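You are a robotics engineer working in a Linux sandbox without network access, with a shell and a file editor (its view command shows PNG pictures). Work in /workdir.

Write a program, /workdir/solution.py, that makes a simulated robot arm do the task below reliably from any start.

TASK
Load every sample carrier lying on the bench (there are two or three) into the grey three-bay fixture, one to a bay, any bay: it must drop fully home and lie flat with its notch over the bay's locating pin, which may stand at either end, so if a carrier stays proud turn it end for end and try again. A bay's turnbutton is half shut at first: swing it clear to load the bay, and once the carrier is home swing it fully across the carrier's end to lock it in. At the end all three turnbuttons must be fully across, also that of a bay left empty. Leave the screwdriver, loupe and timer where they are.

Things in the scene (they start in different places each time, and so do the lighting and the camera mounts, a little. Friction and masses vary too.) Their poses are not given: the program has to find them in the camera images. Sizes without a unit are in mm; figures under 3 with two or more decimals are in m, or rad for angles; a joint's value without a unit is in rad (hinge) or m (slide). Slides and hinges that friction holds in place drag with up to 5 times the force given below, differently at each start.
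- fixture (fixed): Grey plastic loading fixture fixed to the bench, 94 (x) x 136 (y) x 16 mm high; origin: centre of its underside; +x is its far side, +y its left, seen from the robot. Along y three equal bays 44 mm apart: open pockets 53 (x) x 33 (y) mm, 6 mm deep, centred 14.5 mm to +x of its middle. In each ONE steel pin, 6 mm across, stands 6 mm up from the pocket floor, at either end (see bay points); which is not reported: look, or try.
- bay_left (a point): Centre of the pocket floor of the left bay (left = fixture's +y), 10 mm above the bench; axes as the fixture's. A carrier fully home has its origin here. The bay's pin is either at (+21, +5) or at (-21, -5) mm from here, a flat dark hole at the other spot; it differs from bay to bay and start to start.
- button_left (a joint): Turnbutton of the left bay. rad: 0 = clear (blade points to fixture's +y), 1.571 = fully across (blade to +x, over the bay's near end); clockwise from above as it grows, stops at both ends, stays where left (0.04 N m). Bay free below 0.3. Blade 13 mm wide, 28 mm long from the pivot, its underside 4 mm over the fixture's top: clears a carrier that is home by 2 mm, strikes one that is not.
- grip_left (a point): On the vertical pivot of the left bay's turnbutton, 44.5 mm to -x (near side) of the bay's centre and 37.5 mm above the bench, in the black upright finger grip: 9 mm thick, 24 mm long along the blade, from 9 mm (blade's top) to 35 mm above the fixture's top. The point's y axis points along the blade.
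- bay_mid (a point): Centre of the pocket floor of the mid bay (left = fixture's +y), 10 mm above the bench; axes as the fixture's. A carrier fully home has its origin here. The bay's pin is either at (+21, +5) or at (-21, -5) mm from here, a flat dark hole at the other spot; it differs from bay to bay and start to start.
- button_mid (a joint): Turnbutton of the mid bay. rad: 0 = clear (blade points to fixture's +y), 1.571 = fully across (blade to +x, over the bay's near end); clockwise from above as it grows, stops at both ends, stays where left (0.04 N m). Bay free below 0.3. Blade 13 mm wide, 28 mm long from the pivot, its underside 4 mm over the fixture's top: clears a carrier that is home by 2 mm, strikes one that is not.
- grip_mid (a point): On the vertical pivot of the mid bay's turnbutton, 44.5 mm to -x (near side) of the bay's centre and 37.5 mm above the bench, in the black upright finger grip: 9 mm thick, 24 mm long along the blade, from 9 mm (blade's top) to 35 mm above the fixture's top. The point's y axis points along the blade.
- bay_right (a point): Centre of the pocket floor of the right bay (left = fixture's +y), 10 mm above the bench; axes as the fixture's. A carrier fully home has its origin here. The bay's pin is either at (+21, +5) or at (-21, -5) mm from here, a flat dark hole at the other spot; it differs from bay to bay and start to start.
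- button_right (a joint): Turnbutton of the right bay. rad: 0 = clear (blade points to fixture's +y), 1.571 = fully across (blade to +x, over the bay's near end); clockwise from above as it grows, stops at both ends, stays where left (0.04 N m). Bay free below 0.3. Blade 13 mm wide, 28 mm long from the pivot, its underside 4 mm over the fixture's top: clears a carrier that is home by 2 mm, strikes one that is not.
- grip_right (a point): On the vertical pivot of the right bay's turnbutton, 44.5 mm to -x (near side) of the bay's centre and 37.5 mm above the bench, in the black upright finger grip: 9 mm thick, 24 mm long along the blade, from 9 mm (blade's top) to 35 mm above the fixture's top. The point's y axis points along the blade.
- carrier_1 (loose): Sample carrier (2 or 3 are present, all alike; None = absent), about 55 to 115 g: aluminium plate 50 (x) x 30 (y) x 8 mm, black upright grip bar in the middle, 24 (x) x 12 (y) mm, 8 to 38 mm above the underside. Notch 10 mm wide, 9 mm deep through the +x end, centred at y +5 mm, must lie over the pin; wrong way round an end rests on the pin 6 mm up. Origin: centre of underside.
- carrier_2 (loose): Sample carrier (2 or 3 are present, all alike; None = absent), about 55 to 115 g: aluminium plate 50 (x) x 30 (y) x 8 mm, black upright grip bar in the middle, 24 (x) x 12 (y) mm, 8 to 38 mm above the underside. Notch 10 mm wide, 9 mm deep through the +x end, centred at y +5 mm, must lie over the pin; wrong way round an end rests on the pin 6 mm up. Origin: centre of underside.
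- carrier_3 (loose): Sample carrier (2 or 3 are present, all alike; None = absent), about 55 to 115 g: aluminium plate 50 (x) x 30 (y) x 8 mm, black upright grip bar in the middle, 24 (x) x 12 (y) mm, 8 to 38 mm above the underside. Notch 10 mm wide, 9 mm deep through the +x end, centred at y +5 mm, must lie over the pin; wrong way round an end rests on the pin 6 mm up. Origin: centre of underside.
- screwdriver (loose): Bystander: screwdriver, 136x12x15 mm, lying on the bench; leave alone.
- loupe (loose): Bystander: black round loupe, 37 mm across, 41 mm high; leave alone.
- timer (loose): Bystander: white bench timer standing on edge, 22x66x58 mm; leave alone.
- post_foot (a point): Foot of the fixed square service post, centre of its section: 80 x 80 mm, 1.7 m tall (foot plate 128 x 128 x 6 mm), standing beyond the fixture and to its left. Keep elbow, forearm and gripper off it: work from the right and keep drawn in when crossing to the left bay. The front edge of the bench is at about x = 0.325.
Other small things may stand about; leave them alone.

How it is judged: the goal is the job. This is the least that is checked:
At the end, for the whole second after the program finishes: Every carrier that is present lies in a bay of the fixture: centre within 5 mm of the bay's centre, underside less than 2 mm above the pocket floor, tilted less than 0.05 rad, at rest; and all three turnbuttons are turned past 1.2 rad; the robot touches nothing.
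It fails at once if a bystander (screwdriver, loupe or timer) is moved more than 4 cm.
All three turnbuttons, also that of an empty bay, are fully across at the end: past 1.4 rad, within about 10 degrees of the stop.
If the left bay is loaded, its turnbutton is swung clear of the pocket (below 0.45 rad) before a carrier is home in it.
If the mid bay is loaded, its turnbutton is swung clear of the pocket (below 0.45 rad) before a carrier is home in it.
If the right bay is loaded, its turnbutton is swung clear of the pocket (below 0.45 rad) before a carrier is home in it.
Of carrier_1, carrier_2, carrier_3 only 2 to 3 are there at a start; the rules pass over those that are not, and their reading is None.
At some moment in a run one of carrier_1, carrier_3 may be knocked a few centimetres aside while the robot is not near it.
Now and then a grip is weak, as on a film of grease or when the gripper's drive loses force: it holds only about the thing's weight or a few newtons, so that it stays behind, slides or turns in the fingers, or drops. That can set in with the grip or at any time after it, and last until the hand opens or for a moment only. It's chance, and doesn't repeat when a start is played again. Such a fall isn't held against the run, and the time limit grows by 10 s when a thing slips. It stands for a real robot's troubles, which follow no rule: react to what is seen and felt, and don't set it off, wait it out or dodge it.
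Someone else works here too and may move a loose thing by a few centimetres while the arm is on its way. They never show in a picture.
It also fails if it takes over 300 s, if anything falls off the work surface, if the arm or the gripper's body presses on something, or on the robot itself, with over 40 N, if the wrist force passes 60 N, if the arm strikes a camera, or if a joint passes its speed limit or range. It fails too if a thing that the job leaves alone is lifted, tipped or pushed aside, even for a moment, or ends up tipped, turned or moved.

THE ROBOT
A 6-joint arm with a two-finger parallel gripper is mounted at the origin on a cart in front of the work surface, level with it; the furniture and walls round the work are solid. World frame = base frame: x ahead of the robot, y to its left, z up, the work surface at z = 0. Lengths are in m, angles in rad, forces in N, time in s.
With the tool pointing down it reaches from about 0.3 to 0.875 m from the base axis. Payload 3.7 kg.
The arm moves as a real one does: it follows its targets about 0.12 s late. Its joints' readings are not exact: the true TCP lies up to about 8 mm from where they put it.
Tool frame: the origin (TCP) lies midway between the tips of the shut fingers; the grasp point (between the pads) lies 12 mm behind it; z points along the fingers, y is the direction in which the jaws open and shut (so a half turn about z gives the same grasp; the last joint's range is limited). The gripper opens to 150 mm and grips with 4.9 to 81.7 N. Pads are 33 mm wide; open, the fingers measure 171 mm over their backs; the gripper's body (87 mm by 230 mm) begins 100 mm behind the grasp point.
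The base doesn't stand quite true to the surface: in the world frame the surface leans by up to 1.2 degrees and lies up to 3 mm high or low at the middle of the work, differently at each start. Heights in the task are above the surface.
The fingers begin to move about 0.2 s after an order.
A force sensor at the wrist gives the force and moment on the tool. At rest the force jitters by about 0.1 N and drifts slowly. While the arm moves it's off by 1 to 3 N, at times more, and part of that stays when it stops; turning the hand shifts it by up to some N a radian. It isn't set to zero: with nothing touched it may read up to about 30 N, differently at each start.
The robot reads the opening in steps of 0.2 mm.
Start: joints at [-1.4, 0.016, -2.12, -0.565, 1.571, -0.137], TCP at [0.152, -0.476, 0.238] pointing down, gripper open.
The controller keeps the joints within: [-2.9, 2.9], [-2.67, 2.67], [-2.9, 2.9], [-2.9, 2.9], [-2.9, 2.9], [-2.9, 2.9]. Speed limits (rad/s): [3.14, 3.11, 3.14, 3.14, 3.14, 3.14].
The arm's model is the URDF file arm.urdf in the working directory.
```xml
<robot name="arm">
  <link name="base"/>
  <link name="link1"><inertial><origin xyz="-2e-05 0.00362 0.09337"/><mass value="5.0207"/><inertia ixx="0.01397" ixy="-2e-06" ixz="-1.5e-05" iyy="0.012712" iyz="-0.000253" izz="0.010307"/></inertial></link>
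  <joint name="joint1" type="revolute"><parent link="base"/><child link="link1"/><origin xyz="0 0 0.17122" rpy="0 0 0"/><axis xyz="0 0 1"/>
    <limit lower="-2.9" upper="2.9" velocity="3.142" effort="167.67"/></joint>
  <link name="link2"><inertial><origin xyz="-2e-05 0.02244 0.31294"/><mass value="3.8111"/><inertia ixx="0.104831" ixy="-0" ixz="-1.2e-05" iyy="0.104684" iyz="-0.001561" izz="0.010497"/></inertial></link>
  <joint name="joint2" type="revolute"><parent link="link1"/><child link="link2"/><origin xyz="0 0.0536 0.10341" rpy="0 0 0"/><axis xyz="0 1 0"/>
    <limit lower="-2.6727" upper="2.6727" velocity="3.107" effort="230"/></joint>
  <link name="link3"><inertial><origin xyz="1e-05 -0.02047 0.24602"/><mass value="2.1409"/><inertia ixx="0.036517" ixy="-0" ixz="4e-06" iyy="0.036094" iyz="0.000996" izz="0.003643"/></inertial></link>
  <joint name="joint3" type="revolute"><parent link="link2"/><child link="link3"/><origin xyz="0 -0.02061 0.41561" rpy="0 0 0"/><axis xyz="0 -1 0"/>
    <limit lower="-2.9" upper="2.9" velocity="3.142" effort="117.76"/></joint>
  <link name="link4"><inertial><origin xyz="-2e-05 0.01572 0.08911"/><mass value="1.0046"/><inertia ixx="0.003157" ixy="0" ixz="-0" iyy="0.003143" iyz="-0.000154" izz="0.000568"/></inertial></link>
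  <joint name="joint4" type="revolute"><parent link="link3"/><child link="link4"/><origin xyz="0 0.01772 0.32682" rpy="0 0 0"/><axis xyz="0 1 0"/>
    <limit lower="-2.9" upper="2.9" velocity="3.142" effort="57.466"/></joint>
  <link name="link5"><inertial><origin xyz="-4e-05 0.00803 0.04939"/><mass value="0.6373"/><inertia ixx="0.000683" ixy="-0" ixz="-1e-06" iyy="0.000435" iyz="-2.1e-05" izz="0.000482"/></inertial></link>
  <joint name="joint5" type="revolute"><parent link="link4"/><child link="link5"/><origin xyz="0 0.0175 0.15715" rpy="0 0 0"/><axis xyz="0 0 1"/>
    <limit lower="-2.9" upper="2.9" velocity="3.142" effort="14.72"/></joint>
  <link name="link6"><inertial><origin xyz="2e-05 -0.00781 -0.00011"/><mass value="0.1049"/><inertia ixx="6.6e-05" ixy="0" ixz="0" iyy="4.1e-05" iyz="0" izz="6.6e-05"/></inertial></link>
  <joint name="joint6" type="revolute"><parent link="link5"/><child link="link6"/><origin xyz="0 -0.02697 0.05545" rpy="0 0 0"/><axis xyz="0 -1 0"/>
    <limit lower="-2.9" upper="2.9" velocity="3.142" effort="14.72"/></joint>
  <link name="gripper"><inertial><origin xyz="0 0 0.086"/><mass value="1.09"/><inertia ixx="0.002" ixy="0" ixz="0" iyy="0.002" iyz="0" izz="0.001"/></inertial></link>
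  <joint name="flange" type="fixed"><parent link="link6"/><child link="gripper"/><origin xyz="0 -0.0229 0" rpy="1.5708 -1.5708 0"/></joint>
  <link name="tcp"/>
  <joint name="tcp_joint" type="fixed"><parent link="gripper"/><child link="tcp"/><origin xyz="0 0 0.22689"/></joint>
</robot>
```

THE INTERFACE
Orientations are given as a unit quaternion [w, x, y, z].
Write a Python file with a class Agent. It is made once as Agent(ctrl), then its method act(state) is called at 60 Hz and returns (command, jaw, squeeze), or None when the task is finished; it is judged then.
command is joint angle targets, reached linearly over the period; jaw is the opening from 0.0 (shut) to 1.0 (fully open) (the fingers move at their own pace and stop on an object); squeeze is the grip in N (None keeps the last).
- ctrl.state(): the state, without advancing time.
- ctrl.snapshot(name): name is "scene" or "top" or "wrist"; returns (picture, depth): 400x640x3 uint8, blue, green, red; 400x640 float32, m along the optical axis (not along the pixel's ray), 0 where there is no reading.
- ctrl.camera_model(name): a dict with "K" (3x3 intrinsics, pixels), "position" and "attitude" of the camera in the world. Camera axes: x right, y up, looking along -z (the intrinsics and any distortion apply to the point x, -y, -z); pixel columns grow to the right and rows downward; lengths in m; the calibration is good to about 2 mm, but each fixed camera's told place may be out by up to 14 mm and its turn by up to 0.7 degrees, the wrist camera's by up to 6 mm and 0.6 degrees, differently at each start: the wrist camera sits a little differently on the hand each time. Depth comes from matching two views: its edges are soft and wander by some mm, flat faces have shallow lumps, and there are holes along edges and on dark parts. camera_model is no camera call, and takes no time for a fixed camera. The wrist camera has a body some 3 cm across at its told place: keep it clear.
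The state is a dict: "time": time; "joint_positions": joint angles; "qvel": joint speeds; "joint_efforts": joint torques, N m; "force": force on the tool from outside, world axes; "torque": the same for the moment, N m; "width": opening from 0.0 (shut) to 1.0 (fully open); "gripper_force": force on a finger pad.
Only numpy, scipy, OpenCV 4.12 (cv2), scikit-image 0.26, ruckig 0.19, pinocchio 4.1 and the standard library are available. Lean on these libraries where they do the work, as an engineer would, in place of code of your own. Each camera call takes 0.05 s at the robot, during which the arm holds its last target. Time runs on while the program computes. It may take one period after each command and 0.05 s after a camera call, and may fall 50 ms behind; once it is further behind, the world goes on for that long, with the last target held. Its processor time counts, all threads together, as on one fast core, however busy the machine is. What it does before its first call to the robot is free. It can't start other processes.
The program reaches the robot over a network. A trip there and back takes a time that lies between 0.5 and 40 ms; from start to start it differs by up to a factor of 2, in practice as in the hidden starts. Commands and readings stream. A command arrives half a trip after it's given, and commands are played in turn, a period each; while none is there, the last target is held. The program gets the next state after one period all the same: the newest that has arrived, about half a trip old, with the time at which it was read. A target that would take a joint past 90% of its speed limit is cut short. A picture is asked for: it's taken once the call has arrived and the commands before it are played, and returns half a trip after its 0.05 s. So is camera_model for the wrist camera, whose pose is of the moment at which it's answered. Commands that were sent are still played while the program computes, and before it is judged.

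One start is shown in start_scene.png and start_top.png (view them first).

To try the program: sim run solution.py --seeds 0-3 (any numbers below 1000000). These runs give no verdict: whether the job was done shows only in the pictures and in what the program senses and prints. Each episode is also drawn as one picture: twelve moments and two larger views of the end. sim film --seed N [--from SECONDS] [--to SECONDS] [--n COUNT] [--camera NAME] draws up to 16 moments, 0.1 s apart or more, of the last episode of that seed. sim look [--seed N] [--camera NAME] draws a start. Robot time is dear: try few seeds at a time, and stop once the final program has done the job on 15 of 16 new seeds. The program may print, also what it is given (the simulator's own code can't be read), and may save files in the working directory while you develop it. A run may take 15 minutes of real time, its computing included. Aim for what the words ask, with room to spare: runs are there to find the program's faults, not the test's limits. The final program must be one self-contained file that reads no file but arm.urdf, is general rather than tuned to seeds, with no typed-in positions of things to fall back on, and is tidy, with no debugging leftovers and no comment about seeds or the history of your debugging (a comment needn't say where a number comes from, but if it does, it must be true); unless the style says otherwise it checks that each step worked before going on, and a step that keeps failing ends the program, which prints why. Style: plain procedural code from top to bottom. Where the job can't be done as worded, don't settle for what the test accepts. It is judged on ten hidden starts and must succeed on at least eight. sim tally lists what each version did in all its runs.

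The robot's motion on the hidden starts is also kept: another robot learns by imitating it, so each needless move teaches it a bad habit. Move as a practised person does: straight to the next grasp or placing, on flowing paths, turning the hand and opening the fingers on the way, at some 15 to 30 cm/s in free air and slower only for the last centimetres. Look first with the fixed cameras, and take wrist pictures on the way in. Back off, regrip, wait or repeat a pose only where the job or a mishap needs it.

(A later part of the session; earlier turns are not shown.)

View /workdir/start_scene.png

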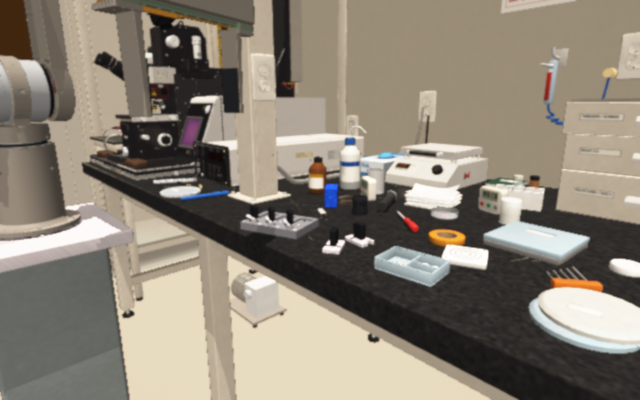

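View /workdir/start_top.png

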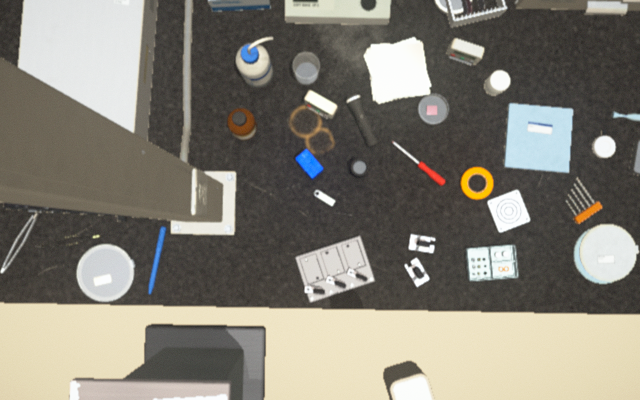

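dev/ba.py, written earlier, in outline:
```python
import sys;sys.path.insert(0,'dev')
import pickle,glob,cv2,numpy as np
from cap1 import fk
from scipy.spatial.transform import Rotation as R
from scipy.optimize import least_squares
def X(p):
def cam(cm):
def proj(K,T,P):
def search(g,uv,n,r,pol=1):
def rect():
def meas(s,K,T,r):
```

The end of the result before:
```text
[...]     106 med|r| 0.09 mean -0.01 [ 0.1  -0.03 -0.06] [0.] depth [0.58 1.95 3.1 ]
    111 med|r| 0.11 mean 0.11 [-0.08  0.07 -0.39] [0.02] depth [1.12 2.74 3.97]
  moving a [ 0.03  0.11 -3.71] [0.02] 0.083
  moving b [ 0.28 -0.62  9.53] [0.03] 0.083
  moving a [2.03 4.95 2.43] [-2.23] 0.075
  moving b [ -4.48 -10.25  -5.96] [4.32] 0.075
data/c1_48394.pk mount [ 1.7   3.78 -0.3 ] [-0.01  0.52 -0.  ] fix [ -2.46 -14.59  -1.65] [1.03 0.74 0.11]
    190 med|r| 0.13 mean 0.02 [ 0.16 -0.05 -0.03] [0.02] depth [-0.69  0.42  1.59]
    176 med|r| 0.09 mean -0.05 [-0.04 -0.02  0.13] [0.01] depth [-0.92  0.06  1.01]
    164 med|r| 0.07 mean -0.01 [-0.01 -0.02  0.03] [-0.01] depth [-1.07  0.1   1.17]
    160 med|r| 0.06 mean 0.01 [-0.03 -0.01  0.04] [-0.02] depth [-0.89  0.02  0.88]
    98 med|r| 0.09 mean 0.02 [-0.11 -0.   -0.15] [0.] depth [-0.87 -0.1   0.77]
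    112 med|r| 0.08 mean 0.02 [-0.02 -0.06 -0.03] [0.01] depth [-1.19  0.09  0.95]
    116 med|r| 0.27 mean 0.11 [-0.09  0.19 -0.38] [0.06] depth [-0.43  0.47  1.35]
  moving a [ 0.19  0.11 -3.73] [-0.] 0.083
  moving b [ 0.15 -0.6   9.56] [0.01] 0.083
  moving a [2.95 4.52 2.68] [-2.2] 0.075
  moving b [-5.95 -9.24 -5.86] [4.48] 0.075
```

```bash
cd /workdir; cat > dev/fing.py <<'E'
from ba import *
B=pickle.load(open('data/ba.pk','rb'));fs=sorted(B)
SH=[];MM=[]
for f in fs:
    D,sh,*_=pickle.load(open(f,'rb'));K=D['wrist'][1]['K'];SH.append(sh)
    M0,p=B[f];M=M0.copy();M[:3,:3]=X(p[:6])[:3,:3]@M0[:3,:3];M[:3,3]+=p[:3];MM.append(M)
def bp(u,v,ax,val,M=MM[3]):
    u,v=u/2-.25,(v-1200)/2+190-.25
    r=M[:3,:3]@[(u-K[0,2])/K[0,0],(v-K[1,2])/K[1,1],1];return (M[:3,3]+r*(val/1e3-M[ax,3])/r[ax])*1e3
for nm,a in dict(tipin=(930,1276,2,0),tipout=(955,1276,2,0),outend=(1279,1510,0,16),padtt=(921,1283,1,75),padtb=(910,1390,1,75),padrt=(1053,1389,1,78),padrb=(1035,1540,1,78),padlb=(1025,1538,1,75),
  Ltipin=(297,1280,2,0),Ltipout=(274,1280,2,0),Lout=(0,1472,0,16),Lpadrt=(168,1394,1,-78),Lpadrb=(189,1547,1,-78),Lpadtb=(322,1393,1,-75),body=(400,1562,0,43.5),body2=(1000,1558,0,43.5)).items(): print(nm,bp(*a))
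s=SH[3][0];de=s['de']
for u,v in((100,385),(320,385),(500,385),(320,397),(560,330),(600,350),(540,300),(500,290),(60,330),(620,350)):
    print(u,v,ap(MM[3],np.array([[(u-K[0,2])/K[0,0],(v-K[1,2])/K[1,1],1]])*np.median(de[v-1:v+2,u-2:u+3]))*1e3)
print([s['b']['width']*150 for s in SH[0]])
E
PYTHONPATH=dev python dev/fing.py
```

```text
Traceback (most recent call last):
  File "/workdir/dev/fing.py", line 1, in <module>
    from ba import *
  File "/workdir/dev/ba.py", line 2, in <module>
    import pickle,glob,cv2,numpy as np
ModuleNotFoundError: No module named 'cv2'
```

```bash
cd /workdir; python dev/fing.py
```

```text
tipin [15.16 79.47  0.  ]
tipout [15.15 85.78  0.  ]
outend [  16.     87.07 -108.24]
padtt [15.33 75.   -6.54]
padtb [-13.59  75.    -4.73]
padrt [ 14.49  78.   -67.19]
padrb [-15.32  78.   -67.16]
padlb [-13.49  75.   -69.31]
Ltipin [ 14.43 -79.79   0.  ]
Ltipout [ 14.44 -85.56   0.  ]
Lout [ 16.   -84.56 -97.65]
Lpadrt [ 13.34 -78.   -65.83]
Lpadrb [-17.26 -78.   -65.56]
Lpadtb [-14.94 -75.    -2.65]
body [  43.5   -11.3  -158.49]
body2 [  43.5    27.18 -158.28]
100 385 [[  24.82  -37.17 -135.7 ]]
320 385 [[  25.37    4.43 -136.68]]
500 385 [[  25.11   38.25 -136.51]]
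320 397 [[  25.36    4.37 -140.01]]
560 330 [[  8.8   78.77 -88.28]]
600 350 [[  13.29   78.62 -106.28]]
540 300 [[ 13.13  78.09 -76.71]]
500 290 [[  5.85  75.56 -53.16]]
60 330 [[  6.76 -76.93 -83.83]]
620 350 [[  14.92   81.81 -108.89]]
[150.066, 30.051000000000002, 30.051000000000002, 30.051000000000002, 30.051000000000002, 30.051000000000002, 30.051000000000002, 30.051000000000002, 30.051000000000002, 12.096, 11.907]
```

```bash
cd /workdir; cat > dev/fing2.py <<'E'
from ba import *
B=pickle.load(open('data/ba.pk','rb'));fs=sorted(B)
SH=[];MM=[]
for f in fs:
    D,sh,*_=pickle.load(open(f,'rb'));K=D['wrist'][1]['K'];SH.append(sh)
    M0,p=B[f];M=M0.copy();M[:3,:3]=X(p[:6])[:3,:3]@M0[:3,:3];M[:3,3]+=p[:3];MM.append(M)
# y measured from the pad face; polarity + = brighter on the left-hand normal side for the +y finger
L0=np.array([[[15,10.5,-3],[15,11.5,-85]],   # back
 [[15,5.5,0],[15,9.5,0]],      # tip
 [[14.3,3,-8],[14.3,3,-62]],   # pad near edge
 [[11,3,-66.5],[-10,3,-66.5]],  # pad rear
 [[-14,0,-8],[-14,0,-55]],  # pad far edge
 [[25,-100,-128.5],[25,-50,-128.5]]],float) # body
DARK=np.array([[-1,0,0],[0,0,-1],[-1,0,0],[0,0,1],[1,0,0],[-1,0,0]],float)
CNT=[40,5,25,20,25,40]
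def pts(L,w):
    P=[];T=[];ID=[];Dk=[]
    for sg in(1,-1):
        for i,(a,b) in enumerate(L):
            if i==5 and (sg<0 or w<140):continue
            if w<140 and i>1:continue
            if sg<0 and i==4:continue
            t=np.linspace(0,1,CNT[i])[:,None];q=(a+(b-a)*t+[0,w/2,0])*[1,sg,1]
            P.append(q);T.append(np.tile((b-a)*[1,sg,1],(len(t),1)));ID+=[i+(10 if sg<0 else 0)]*len(t);Dk.append(np.tile(DARK[i],(len(t),1)))
    return np.vstack(P)/1e3,np.vstack(T)/1e3,np.array(ID),np.vstack(Dk)
def ms(s,M,L,r):
    w=s['b']['width']*150;P,T,ID,Dk=pts(L,w);Ti=np.linalg.inv(M);uv=proj(K,Ti,P);t=proj(K,Ti,P+T*.01)-uv
    n=np.c_[t[:,1],-t[:,0]];n/=np.linalg.norm(n,axis=1)[:,None];n*=np.sign((n*(proj(K,Ti,P+Dk*1e-3)-uv)).sum(1))[:,None]
    g=cv2.cvtColor(s['im'],6).astype(np.float32)
    e,st=search(g,uv,n,r,np.where((ID%10<2)&(ID>=10 if w>140 else True),0,1))
    ok=(st>.06)&(uv[:,0]>3)&(uv[:,0]<636)&(uv[:,1]<396)
    return ok,e,n,ID
def unp(x):
    Ms=[]
    for i,M in enumerate(MM):
        d=x[36+6*i:42+6*i];M=M.copy();M[:3,:3]=X(d*1e-3)[:3,:3]@M[:3,:3];M[:3,3]+=d[:3]*1e-3;Ms.append(M)
    return L0+x[:36].reshape(6,2,3),Ms
x=np.zeros(36+6*len(MM));pr=np.r_[np.full(36,1.5),np.tile([.15,.15,4,.7,.7,.7],len(MM))];pr[[8,11]]=.01
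for r in(9,6,4,3,2,2):
    L,Ms=unp(x);ob=[(i,s['b']['width']*150,*ms(s,Ms[i],L,r)) for i in range(len(MM)) for s in (SH[i][0],SH[i][1],SH[i][10])]
    def rs(x):
        L,Ms=unp(x);return [((proj(K,np.linalg.inv(Ms[i]),pts(L,w)[0])-e)*n).sum(1)[ok] for i,w,ok,e,n,ID in ob]
    x=least_squares(lambda x:np.concatenate(rs(x)+[x/pr*.5]),x,loss='soft_l1',f_scale=.5,x_scale=pr,max_nfev=15).x
L,Ms=unp(x);print(L.reshape(6,6));print(x[36:].reshape(-1,6))
for (i,w,ok,e,n,ID),r in zip(ob,rs(x)): print(i,round(w),' '.join('%d:%d %+.2f'%(k,(ID[ok]==k).sum(),np.median(r[ID[ok]==k])) for k in np.unique(ID[ok])))
for M in Ms: print((M[:3,3]-M0[:3,3])*1e3)
pickle.dump((L,Ms),open('data/fing.pk','wb'))
o=[]
for i in(0,4):
    im=cv2.resize(SH[i][0]['im'],None,fx=3,fy=3,interpolation=2)
    for p in proj(K,np.linalg.inv(Ms[i]),pts(L,150)[0]):cv2.circle(im,tuple((p*3+1).round().astype(int)),1,(0,0,255),-1)
    o.append(im[570:])
cv2.imwrite('pics/m.png',np.vstack(o))
E
python dev/fing2.py
```

View /workdir/pics/m.png

```text
[[  15.46    9.92   -3.     15.14   11.86  -84.84]
 [  12.39    5.59    0.     12.6     9.59    0.  ]
 [  15.45    2.04   -8.03   14.47    3.03  -61.98]
 [  10.99    1.39  -78.04  -10.      1.67  -77.44]
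 [ -14.07   -0.44   -8.    -14.41   -0.58  -54.99]
 [  13.41  -99.9  -122.52   14.95  -49.93 -124.87]]
[[ -0.35  -0.37  -7.82  -0.51   2.52   0.1 ]
 [  0.23  -0.99 -15.69  -1.22   0.27  -4.94]
 [  0.26  -1.05 -10.81  -1.95  -0.37  -4.05]
 [  0.48  -0.71  -8.28  -2.38  -2.18   1.98]
 [ -0.14  -0.24 -17.91  -0.89  -0.07   4.96]
 [ -0.18  -0.05  -9.22   0.01   0.26   2.59]]
0 150 0:40 -0.10 1:5 +0.70 2:24 -0.12 3:20 +0.40 4:25 +0.12 5:18 +0.46 10:38 -0.07 11:5 +0.10 12:25 -0.24 13:20 +0.34
0 30 0:23 -0.04 1:5 +2.09 10:40 -0.01 11:2 +0.15
0 12 0:39 +0.04 1:5 +0.80 10:39 +0.14 11:5 +1.11
1 150 0:39 +0.06 1:5 -0.96 2:23 +0.19 3:20 -0.38 4:23 -0.08 5:16 -0.17 10:40 +0.21 11:4 -0.70 12:25 +0.18 13:20 +0.02
1 30 0:37 -0.12 1:5 -0.38 10:37 -0.20 11:5 +0.00
1 12 0:37 +0.02 1:5 -0.39 10:40 -0.08 11:5 -0.52
2 150 0:40 -0.08 1:5 +0.01 2:24 +0.00 3:20 +0.07 4:25 -0.01 5:16 -0.07 10:40 +0.07 11:5 -0.03 12:25 -0.03 13:20 -0.10
2 30 0:38 -0.11 1:5 +0.29 10:39 -0.09 11:5 +0.06
2 12 0:38 +0.07 1:5 +0.48 10:39 +0.07 11:5 -0.03
3 150 0:40 +0.03 1:5 -0.01 2:24 -0.06 3:20 -0.06 4:24 +0.10 5:17 -0.16 10:39 +0.02 11:4 -0.44 12:25 -0.10 13:20 -0.07
3 30 0:39 -0.02 1:5 -0.00 10:39 +0.04 11:5 +0.10
3 12 0:39 +0.23 1:5 +0.28 10:40 +0.16 11:5 +0.22
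4 150 0:39 +0.10 1:5 -1.05 2:23 +0.30 3:20 -0.41 4:23 -0.04 5:20 -0.13 10:36 +0.16 11:2 -1.37 12:23 +0.11 13:20 -0.03
4 30 0:35 -0.15 1:5 -1.03 10:40 -0.16 11:5 -0.58
4 12 0:38 -0.02 1:5 -0.28 10:38 -0.04 11:5 -0.74
5 150 0:40 -0.09 1:5 +0.50 2:24 +0.07 3:20 +0.37 4:25 +0.01 5:20 +0.18 10:40 -0.08 11:5 -2.57 12:25 -0.10 13:20 -0.03
5 30 0:39 -0.18 1:1 +2.57 10:40 -0.00 11:5 +0.44
5 12 0:40 +0.02 1:5 +0.24 10:39 +0.19 11:5 +0.13
[-1.57 -1.01 -8.13]
[ -4.8   -1.72 -15.99]
[  3.92  -0.81 -11.05]
[ 2.8  -3.05 -8.44]
[ -1.83   0.13 -18.17]
[ 1.51  3.73 -9.52]
```

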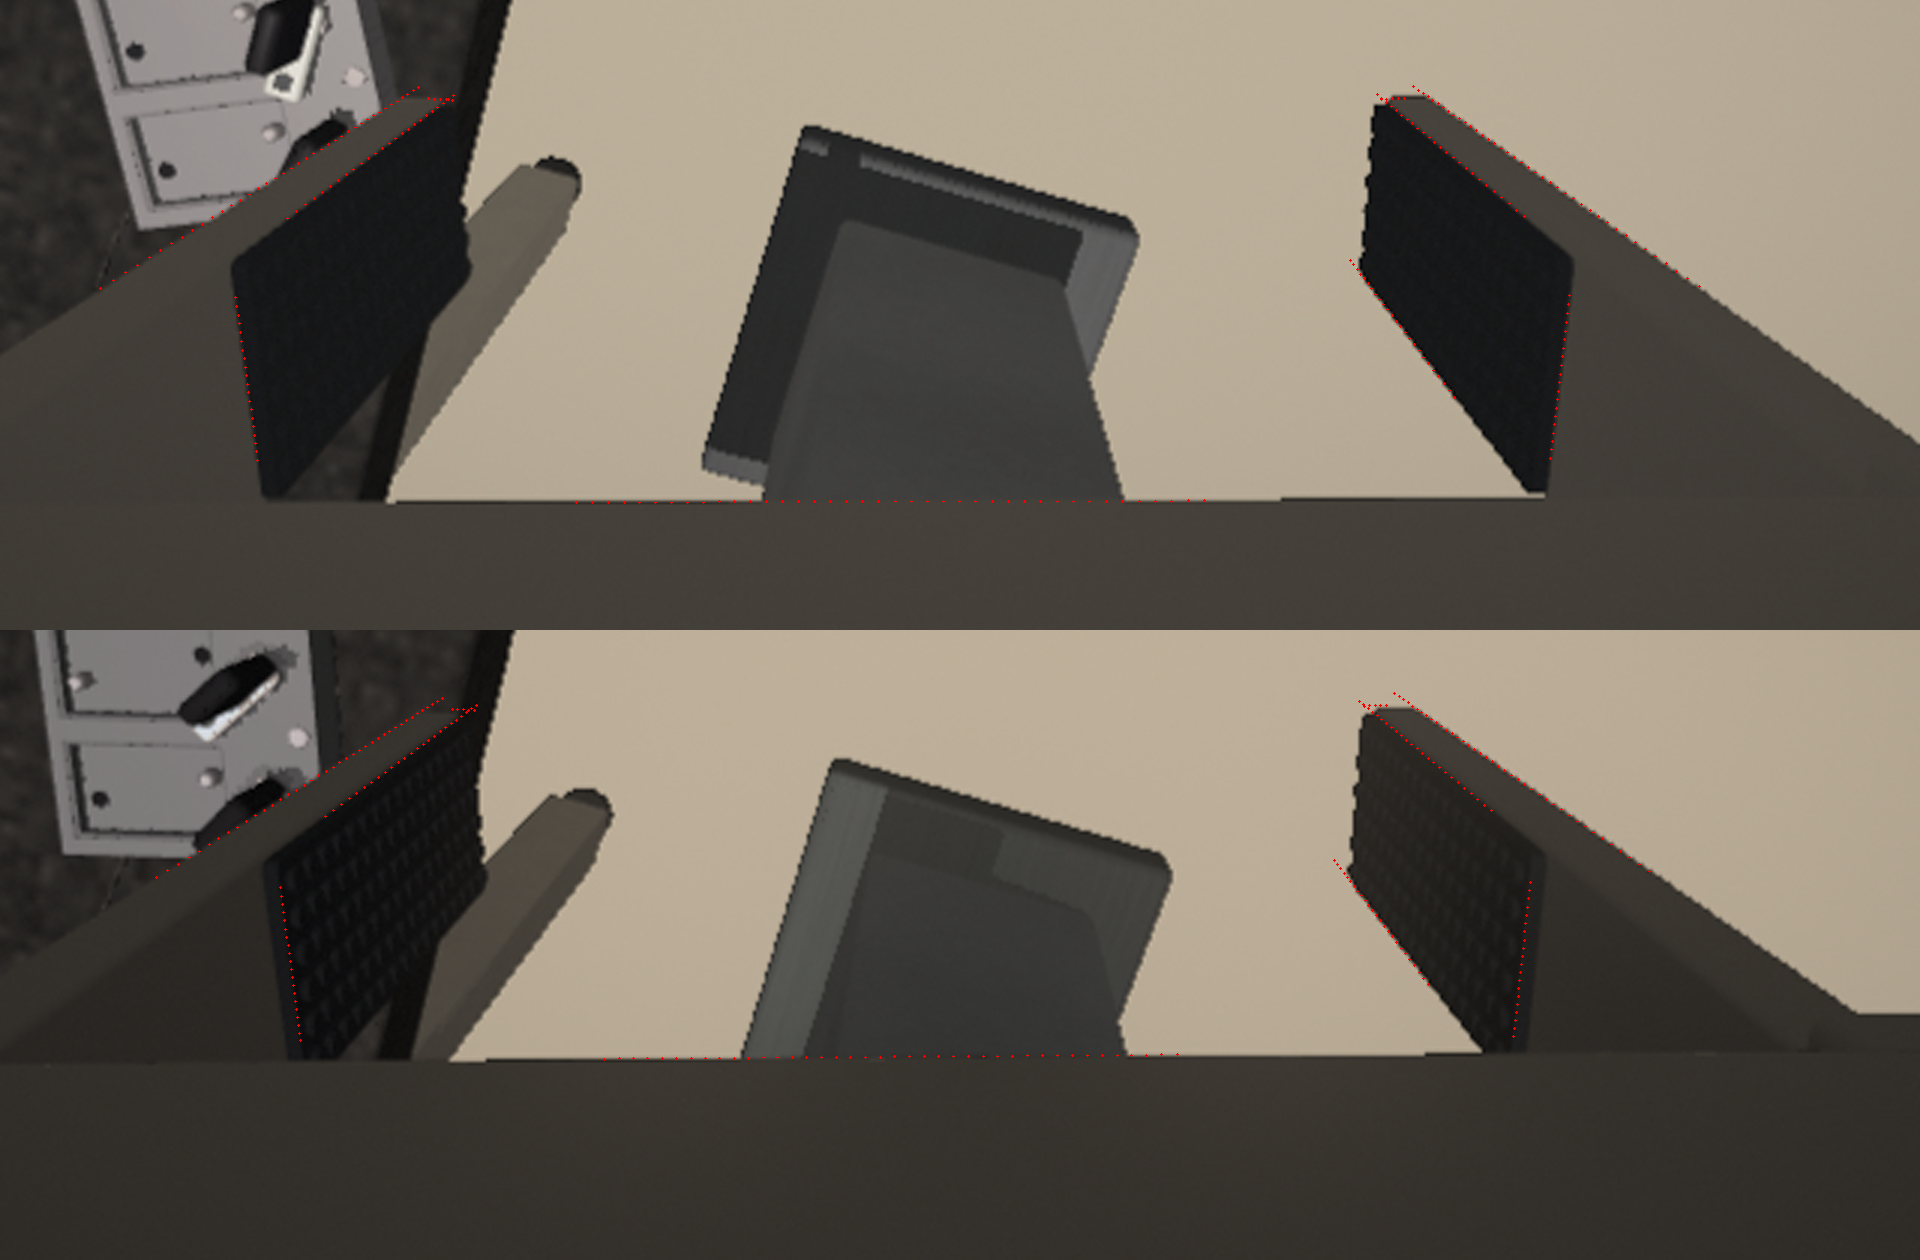

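```bash
cd /workdir; python - <<'E'
s=open('dev/fing2.py').read()
s=s.replace("x=np.zeros(36+6*len(MM));","""x=np.zeros(36+6*len(MM))
for i in range(len(MM)):
    g=cv2.GaussianBlur(np.log(cv2.cvtColor(SH[i][0]['im'],6)+10.).astype(np.float32),(0,0),1.5);G=np.minimum(np.hypot(cv2.Sobel(g,5,1,0),cv2.Sobel(g,5,0,1)),.6)
    sc=[]
    for dz in np.arange(-7,7.1,.5):
        M=MM[i].copy();M[2,3]+=dz/1e3;uv=np.clip(proj(K,np.linalg.inv(M),pts(L0,150)[0]).round().astype(int),0,[639,399]);sc.append((G[uv[:,1],uv[:,0]].mean(),dz))
    x[38+6*i]=max(sc)[1];print(max(sc))
""").replace("for r in(9,6,4,3,2,2)","for r in(4,3,3,2,2)").replace("return L0+x[:36].reshape(6,2,3),Ms","L=L0+x[:36].reshape(6,2,3);L[1,:,0]=L[0,0,0];return L,Ms").replace("pr[[8,11]]=.01","pr[[8,11]]=.01;pr[30:36]=[4,.01,4,.01,.01,.01]").replace("L[1,:,0]=L[0,0,0];","L[1,:,0]=L[0,0,0];L[5,1,[0,2]]=L[5,0,[0,2]];").replace("[25,-100,-128.5],[25,-50,-128.5]","[25,-100,-135],[25,-50,-135]").replace("e,st=search(g,uv,n,r,np.where((ID%10<2)&(ID>=10 if w>140 else True),0,1))","""e,st=search(g,uv,n,r,np.where((ID%10<2)&(ID>=10 if w>140 else True),0,1))
    if w>140: e[ID==5],st[ID==5]=search(g,uv[ID==5],n[ID==5],20)""")
open('dev/fing2.py','w').write(s)
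E
python dev/fing2.py
```

View /workdir/pics/m.png

```text
(np.float32(0.4993365), np.float64(1.5))
(np.float32(0.5510752), np.float64(-7.0))
(np.float32(0.5267293), np.float64(-5.5))
(np.float32(0.49855533), np.float64(0.0))
(np.float32(0.4197226), np.float64(-6.0))
(np.float32(0.50575125), np.float64(-4.0))
[[  15.43   10.16   -3.13   14.92   12.12  -85.13]
 [  15.43    5.5     0.     15.43    9.49   -0.  ]
 [  15.02    2.49   -8.07   14.14    3.22  -62.08]
 [  11.07    2.17  -66.98   -9.94    2.21  -66.78]
 [ -14.7    -0.23   -8.    -14.89   -0.27  -55.01]
 [  20.17 -100.   -122.92   20.17  -50.   -122.92]]
[[-0.1  -0.52  2.09 -1.46  0.67  0.22]
 [ 0.7  -1.12 -5.48 -1.79 -2.79 -4.85]
 [ 0.14 -1.07 -1.16 -2.14 -0.15 -3.98]
 [ 0.22 -0.71  1.35 -2.45 -1.14  2.13]
 [-1.56 -0.46 -5.54 -1.93  6.89  4.83]
 [-0.26 -0.12  0.48 -0.58  0.29  2.74]]
0 150 0:40 -0.04 1:5 +0.43 2:25 -0.09 3:20 +0.08 4:25 +0.07 5:22 +0.14 10:38 -0.04 11:5 -0.17 12:25 -0.21 13:20 +0.16
0 30 0:27 +0.00 1:5 +1.55 10:40 -0.04 11:3 +0.28
0 12 0:40 +0.09 1:5 -0.02 10:40 +0.15 11:5 +0.63
1 150 0:40 +0.25 1:5 -1.89 2:25 +0.20 3:20 -1.00 4:25 -0.07 5:20 -2.00 10:38 +0.27 11:5 -1.34 12:25 +0.27 13:20 -0.47
1 30 0:40 -0.09 1:5 -1.45 10:40 -0.12 11:5 -1.06
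1 12 0:40 +0.00 1:5 -1.39 10:40 -0.02 11:5 -1.18
2 150 0:40 -0.08 1:5 +0.06 2:25 +0.02 3:19 -0.01 4:25 -0.04 5:20 -0.01 10:40 +0.06 11:5 +0.00 12:25 -0.06 13:20 -0.05
2 30 0:39 -0.11 1:5 -0.04 10:40 -0.16 11:5 -0.05
2 12 0:40 +0.05 1:5 +0.20 10:39 +0.03 11:5 -0.11
3 150 0:40 +0.04 1:5 +0.06 2:25 -0.09 3:20 -0.10 4:25 +0.05 5:21 -0.28 10:40 +0.01 11:5 -0.36 12:25 -0.10 13:20 -0.05
3 30 0:40 -0.01 1:5 -0.33 10:40 +0.02 11:5 +0.05
3 12 0:40 +0.22 1:5 +0.28 10:40 +0.14 11:5 +0.17
4 150 0:40 -0.11 1:5 +0.19 2:25 +0.13 3:20 +0.38 4:25 +0.03 5:24 +0.39 10:40 -0.08 11:4 -0.07 12:25 -0.03 13:20 +0.36
4 30 0:35 -0.34 1:5 +0.02 10:40 -0.16 11:5 +0.13
4 12 0:38 -0.03 1:5 +0.94 10:40 +0.01 11:5 +0.23
5 150 0:40 -0.10 1:5 +0.23 2:25 +0.08 3:20 +0.12 4:25 -0.03 5:28 +0.00 10:39 -0.05 11:5 -0.03 12:25 -0.10 13:20 +0.04
5 30 0:40 -0.14 1:1 +2.50 10:40 -0.08 11:5 +0.13
5 12 0:40 +0.05 1:5 +0.03 10:40 +0.13 11:5 -0.08
[-1.32 -1.15  1.78]
[-4.33 -1.84 -5.78]
[ 3.8  -0.82 -1.4 ]
[ 2.53 -3.05  1.18]
[-3.25 -0.09 -5.81]
[1.43 3.66 0.18]
```

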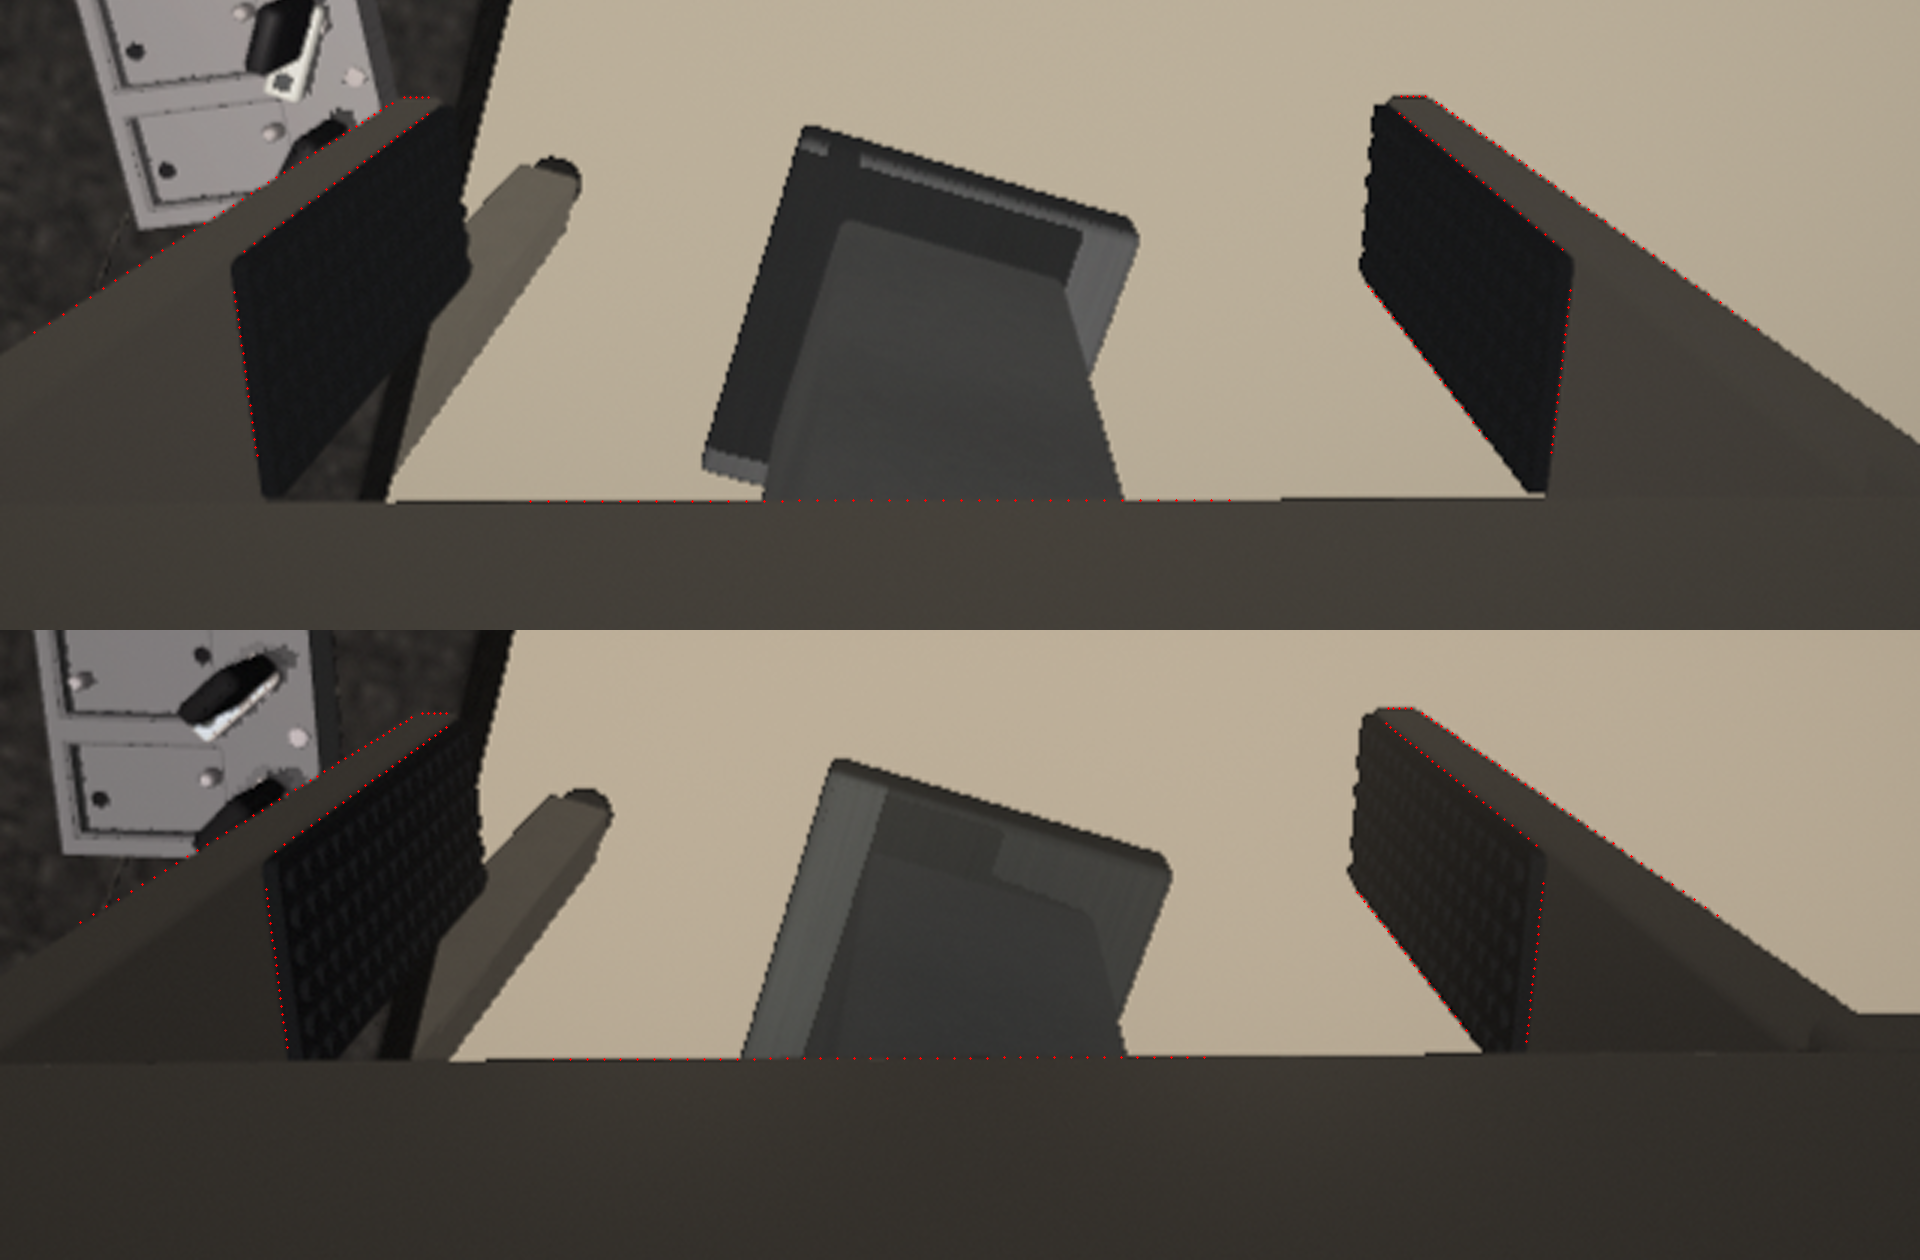

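```bash
cd /workdir; sed -i 's/if i==5 and (sg<0 or w<140):continue/if i==5:continue/; /if w>140: e\[ID==5\]/d; s/\[.15,.15,4,.7,.7,.7\]/[.15,.15,4,.7,.7,4]/' dev/fing2.py; python dev/fing2.py | tail -42; cat > dev/v1.py <<'E'
from ba import *
B=pickle.load(open('data/ba.pk','rb'));o=[]
for f in sorted(B)[:4]:
    D,sh,log,F,fy=pickle.load(open(f,'rb'));K=D['wrist'][1]['K'];M0,p=B[f];M=M0.copy();M[:3,:3]=X(p[:6])[:3,:3]@M0[:3,:3];M[:3,3]+=p[:3]
    r=[]
    for s in(sh[6],sh[10]):
        T=np.linalg.inv(X([*F,0,0,0,fy])@X(p[6:]))@fk(s['b']['joint_positions'])@M;de=s['de'];v,u=np.mgrid[:400,:640]
        Pz=ap(T,np.stack([(u-K[0,2])/K[0,0]*de,(v-K[1,2])/K[1,1]*de,de],-1))[...,2]
        zc=cv2.applyColorMap(np.clip((Pz+.005)/.06*255,0,255).astype(np.uint8),cv2.COLORMAP_JET);zc[de==0]=0
        r+=[s['im'][100:320,190:430],zc[100:320,190:430]]
    o.append(np.hstack(r))
cv2.imwrite('pics/m.png',cv2.resize(np.vstack(o),None,fx=2,fy=2,interpolation=0))
E
python dev/v1.py
```

View /workdir/pics/m.png

```text
(np.float32(0.59551156), np.float64(1.5))
(np.float32(0.57036716), np.float64(-6.5))
(np.float32(0.569206), np.float64(-4.0))
(np.float32(0.59446275), np.float64(0.0))
(np.float32(0.49831575), np.float64(-6.0))
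(np.float32(0.5776628), np.float64(-0.5))
[[  15.43   10.16   -3.1    14.98   12.11  -85.  ]
 [  15.43    5.5     0.     15.43    9.5     0.  ]
 [  15.16    2.35   -8.02   14.32    3.05  -62.  ]
 [  10.97    2.06  -67.24  -10.02    2.23  -66.8 ]
 [ -14.34   -0.48   -7.99  -14.79   -0.33  -54.99]
 [  25.   -100.   -135.     25.    -50.   -135.  ]]
[[ 0.11 -0.5   2.17 -1.42 -0.33  0.31]
 [-0.06 -1.14 -6.19 -2.03  1.63 -4.93]
 [ 0.17 -1.02 -1.23 -1.83 -0.1  -3.99]
 [ 0.07 -0.73  1.16 -2.68 -0.12  2.31]
 [-0.38 -0.45 -4.87 -2.    0.36  5.12]
 [-0.08 -0.08  0.55 -0.46 -0.64  3.  ]]
0 150 0:40 -0.08 1:5 +0.42 2:25 -0.09 3:20 +0.03 4:25 +0.11 10:38 +0.00 11:5 -0.12 12:25 -0.24 13:20 +0.05
0 30 0:27 +0.00 1:5 +1.52 10:40 -0.06 11:3 +0.23
0 12 0:40 +0.13 1:5 +0.24 10:40 +0.17 11:5 +0.62
1 150 0:40 +0.16 1:5 -1.70 2:25 +0.24 3:20 -0.47 4:25 -0.07 10:38 +0.19 11:5 -1.30 12:25 +0.19 13:20 +0.02
1 30 0:40 -0.19 1:5 -1.41 10:40 -0.21 11:5 -1.04
1 12 0:40 -0.02 1:5 -1.39 10:40 -0.10 11:5 -1.22
2 150 0:40 -0.07 1:5 +0.07 2:25 +0.01 3:19 -0.01 4:25 -0.08 10:40 +0.04 11:5 +0.01 12:25 -0.03 13:20 -0.01
2 30 0:39 -0.15 1:5 +0.02 10:40 -0.13 11:5 -0.03
2 12 0:40 +0.05 1:5 +0.22 10:39 +0.05 11:5 -0.10
3 150 0:40 -0.00 1:5 +0.04 2:25 -0.07 3:20 -0.03 4:25 +0.04 10:40 +0.02 11:5 -0.21 12:25 -0.11 13:20 +0.01
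3 30 0:40 -0.08 1:5 -0.30 10:40 +0.01 11:5 +0.07
3 12 0:40 +0.17 1:5 +0.25 10:40 +0.06 11:5 +0.16
4 150 0:40 -0.02 1:5 -0.01 2:25 +0.09 3:20 +0.03 4:25 +0.06 10:40 +0.04 11:5 -0.33 12:25 -0.03 13:20 -0.00
4 30 0:35 -0.14 1:5 -0.37 10:40 -0.12 11:5 -0.03
4 12 0:38 +0.02 1:5 +0.62 10:40 +0.06 11:5 +0.11
5 150 0:40 -0.15 1:5 +0.22 2:25 +0.06 3:20 +0.06 4:25 -0.01 10:39 -0.02 11:5 -0.01 12:25 -0.04 13:20 -0.02
5 30 0:40 -0.14 1:1 +2.46 10:40 -0.06 11:5 +0.12
5 12 0:40 +0.02 1:5 +0.11 10:40 +0.11 11:5 -0.06
[-1.12 -1.13  1.85]
[-5.09 -1.87 -6.49]
[ 3.82 -0.78 -1.48]
[ 2.39 -3.07  0.99]
[-2.07 -0.08 -5.13]
[1.62 3.7  0.25]
```

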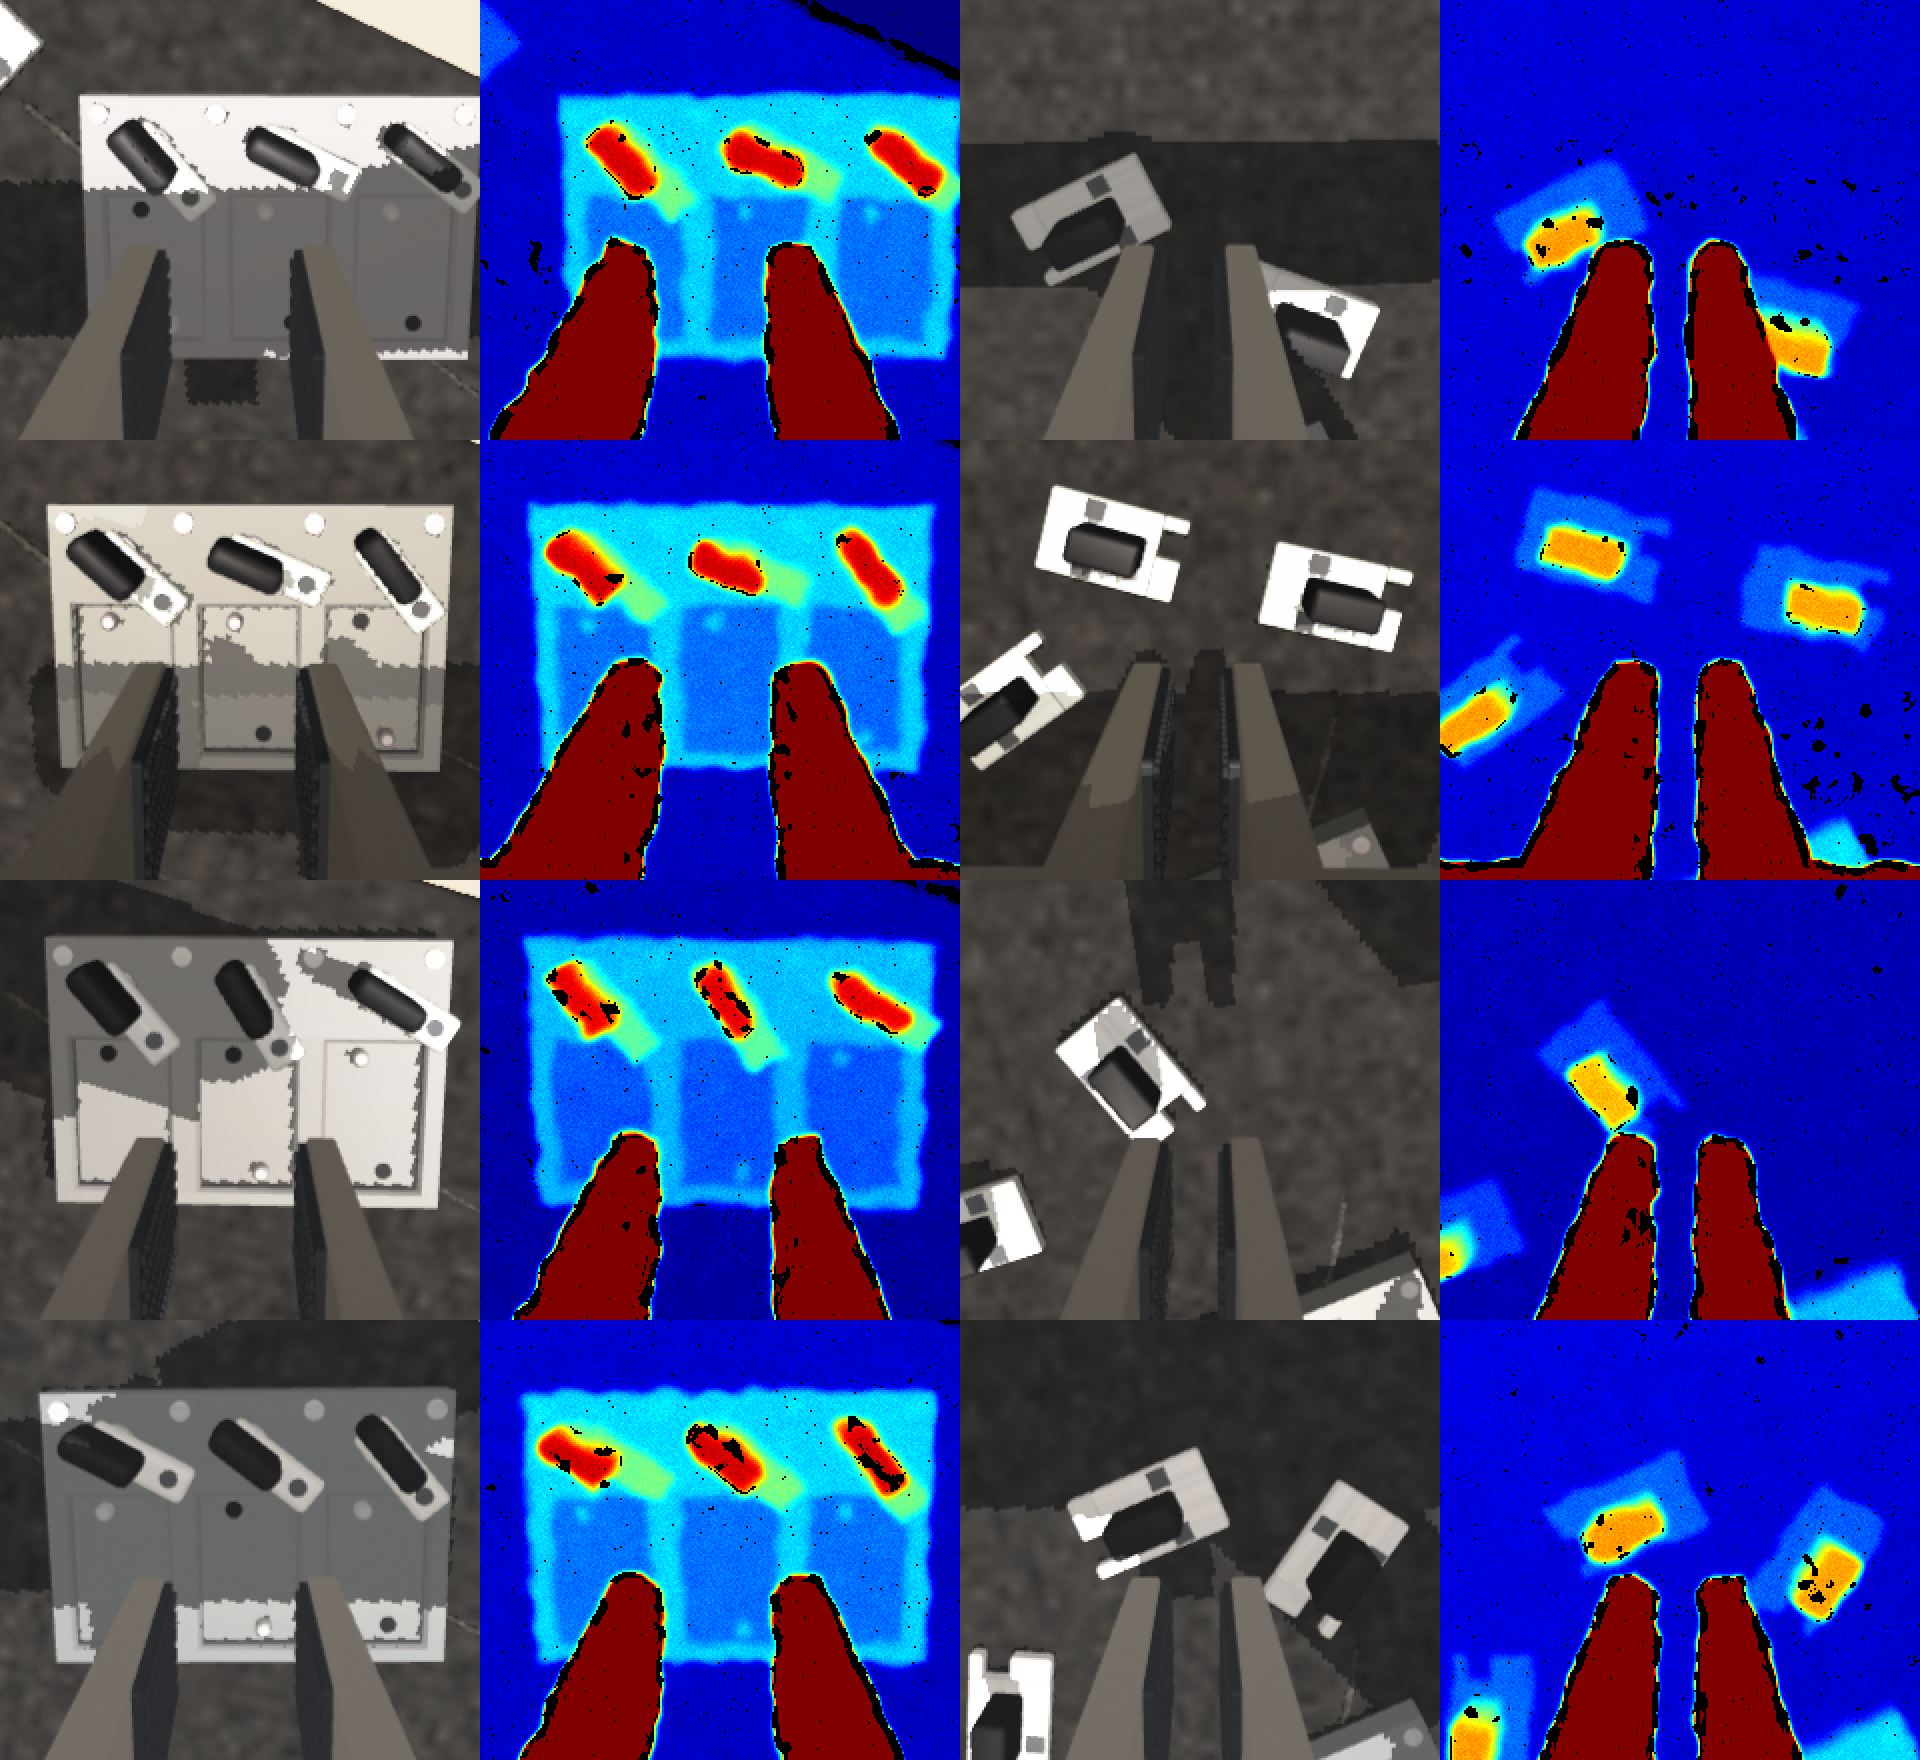

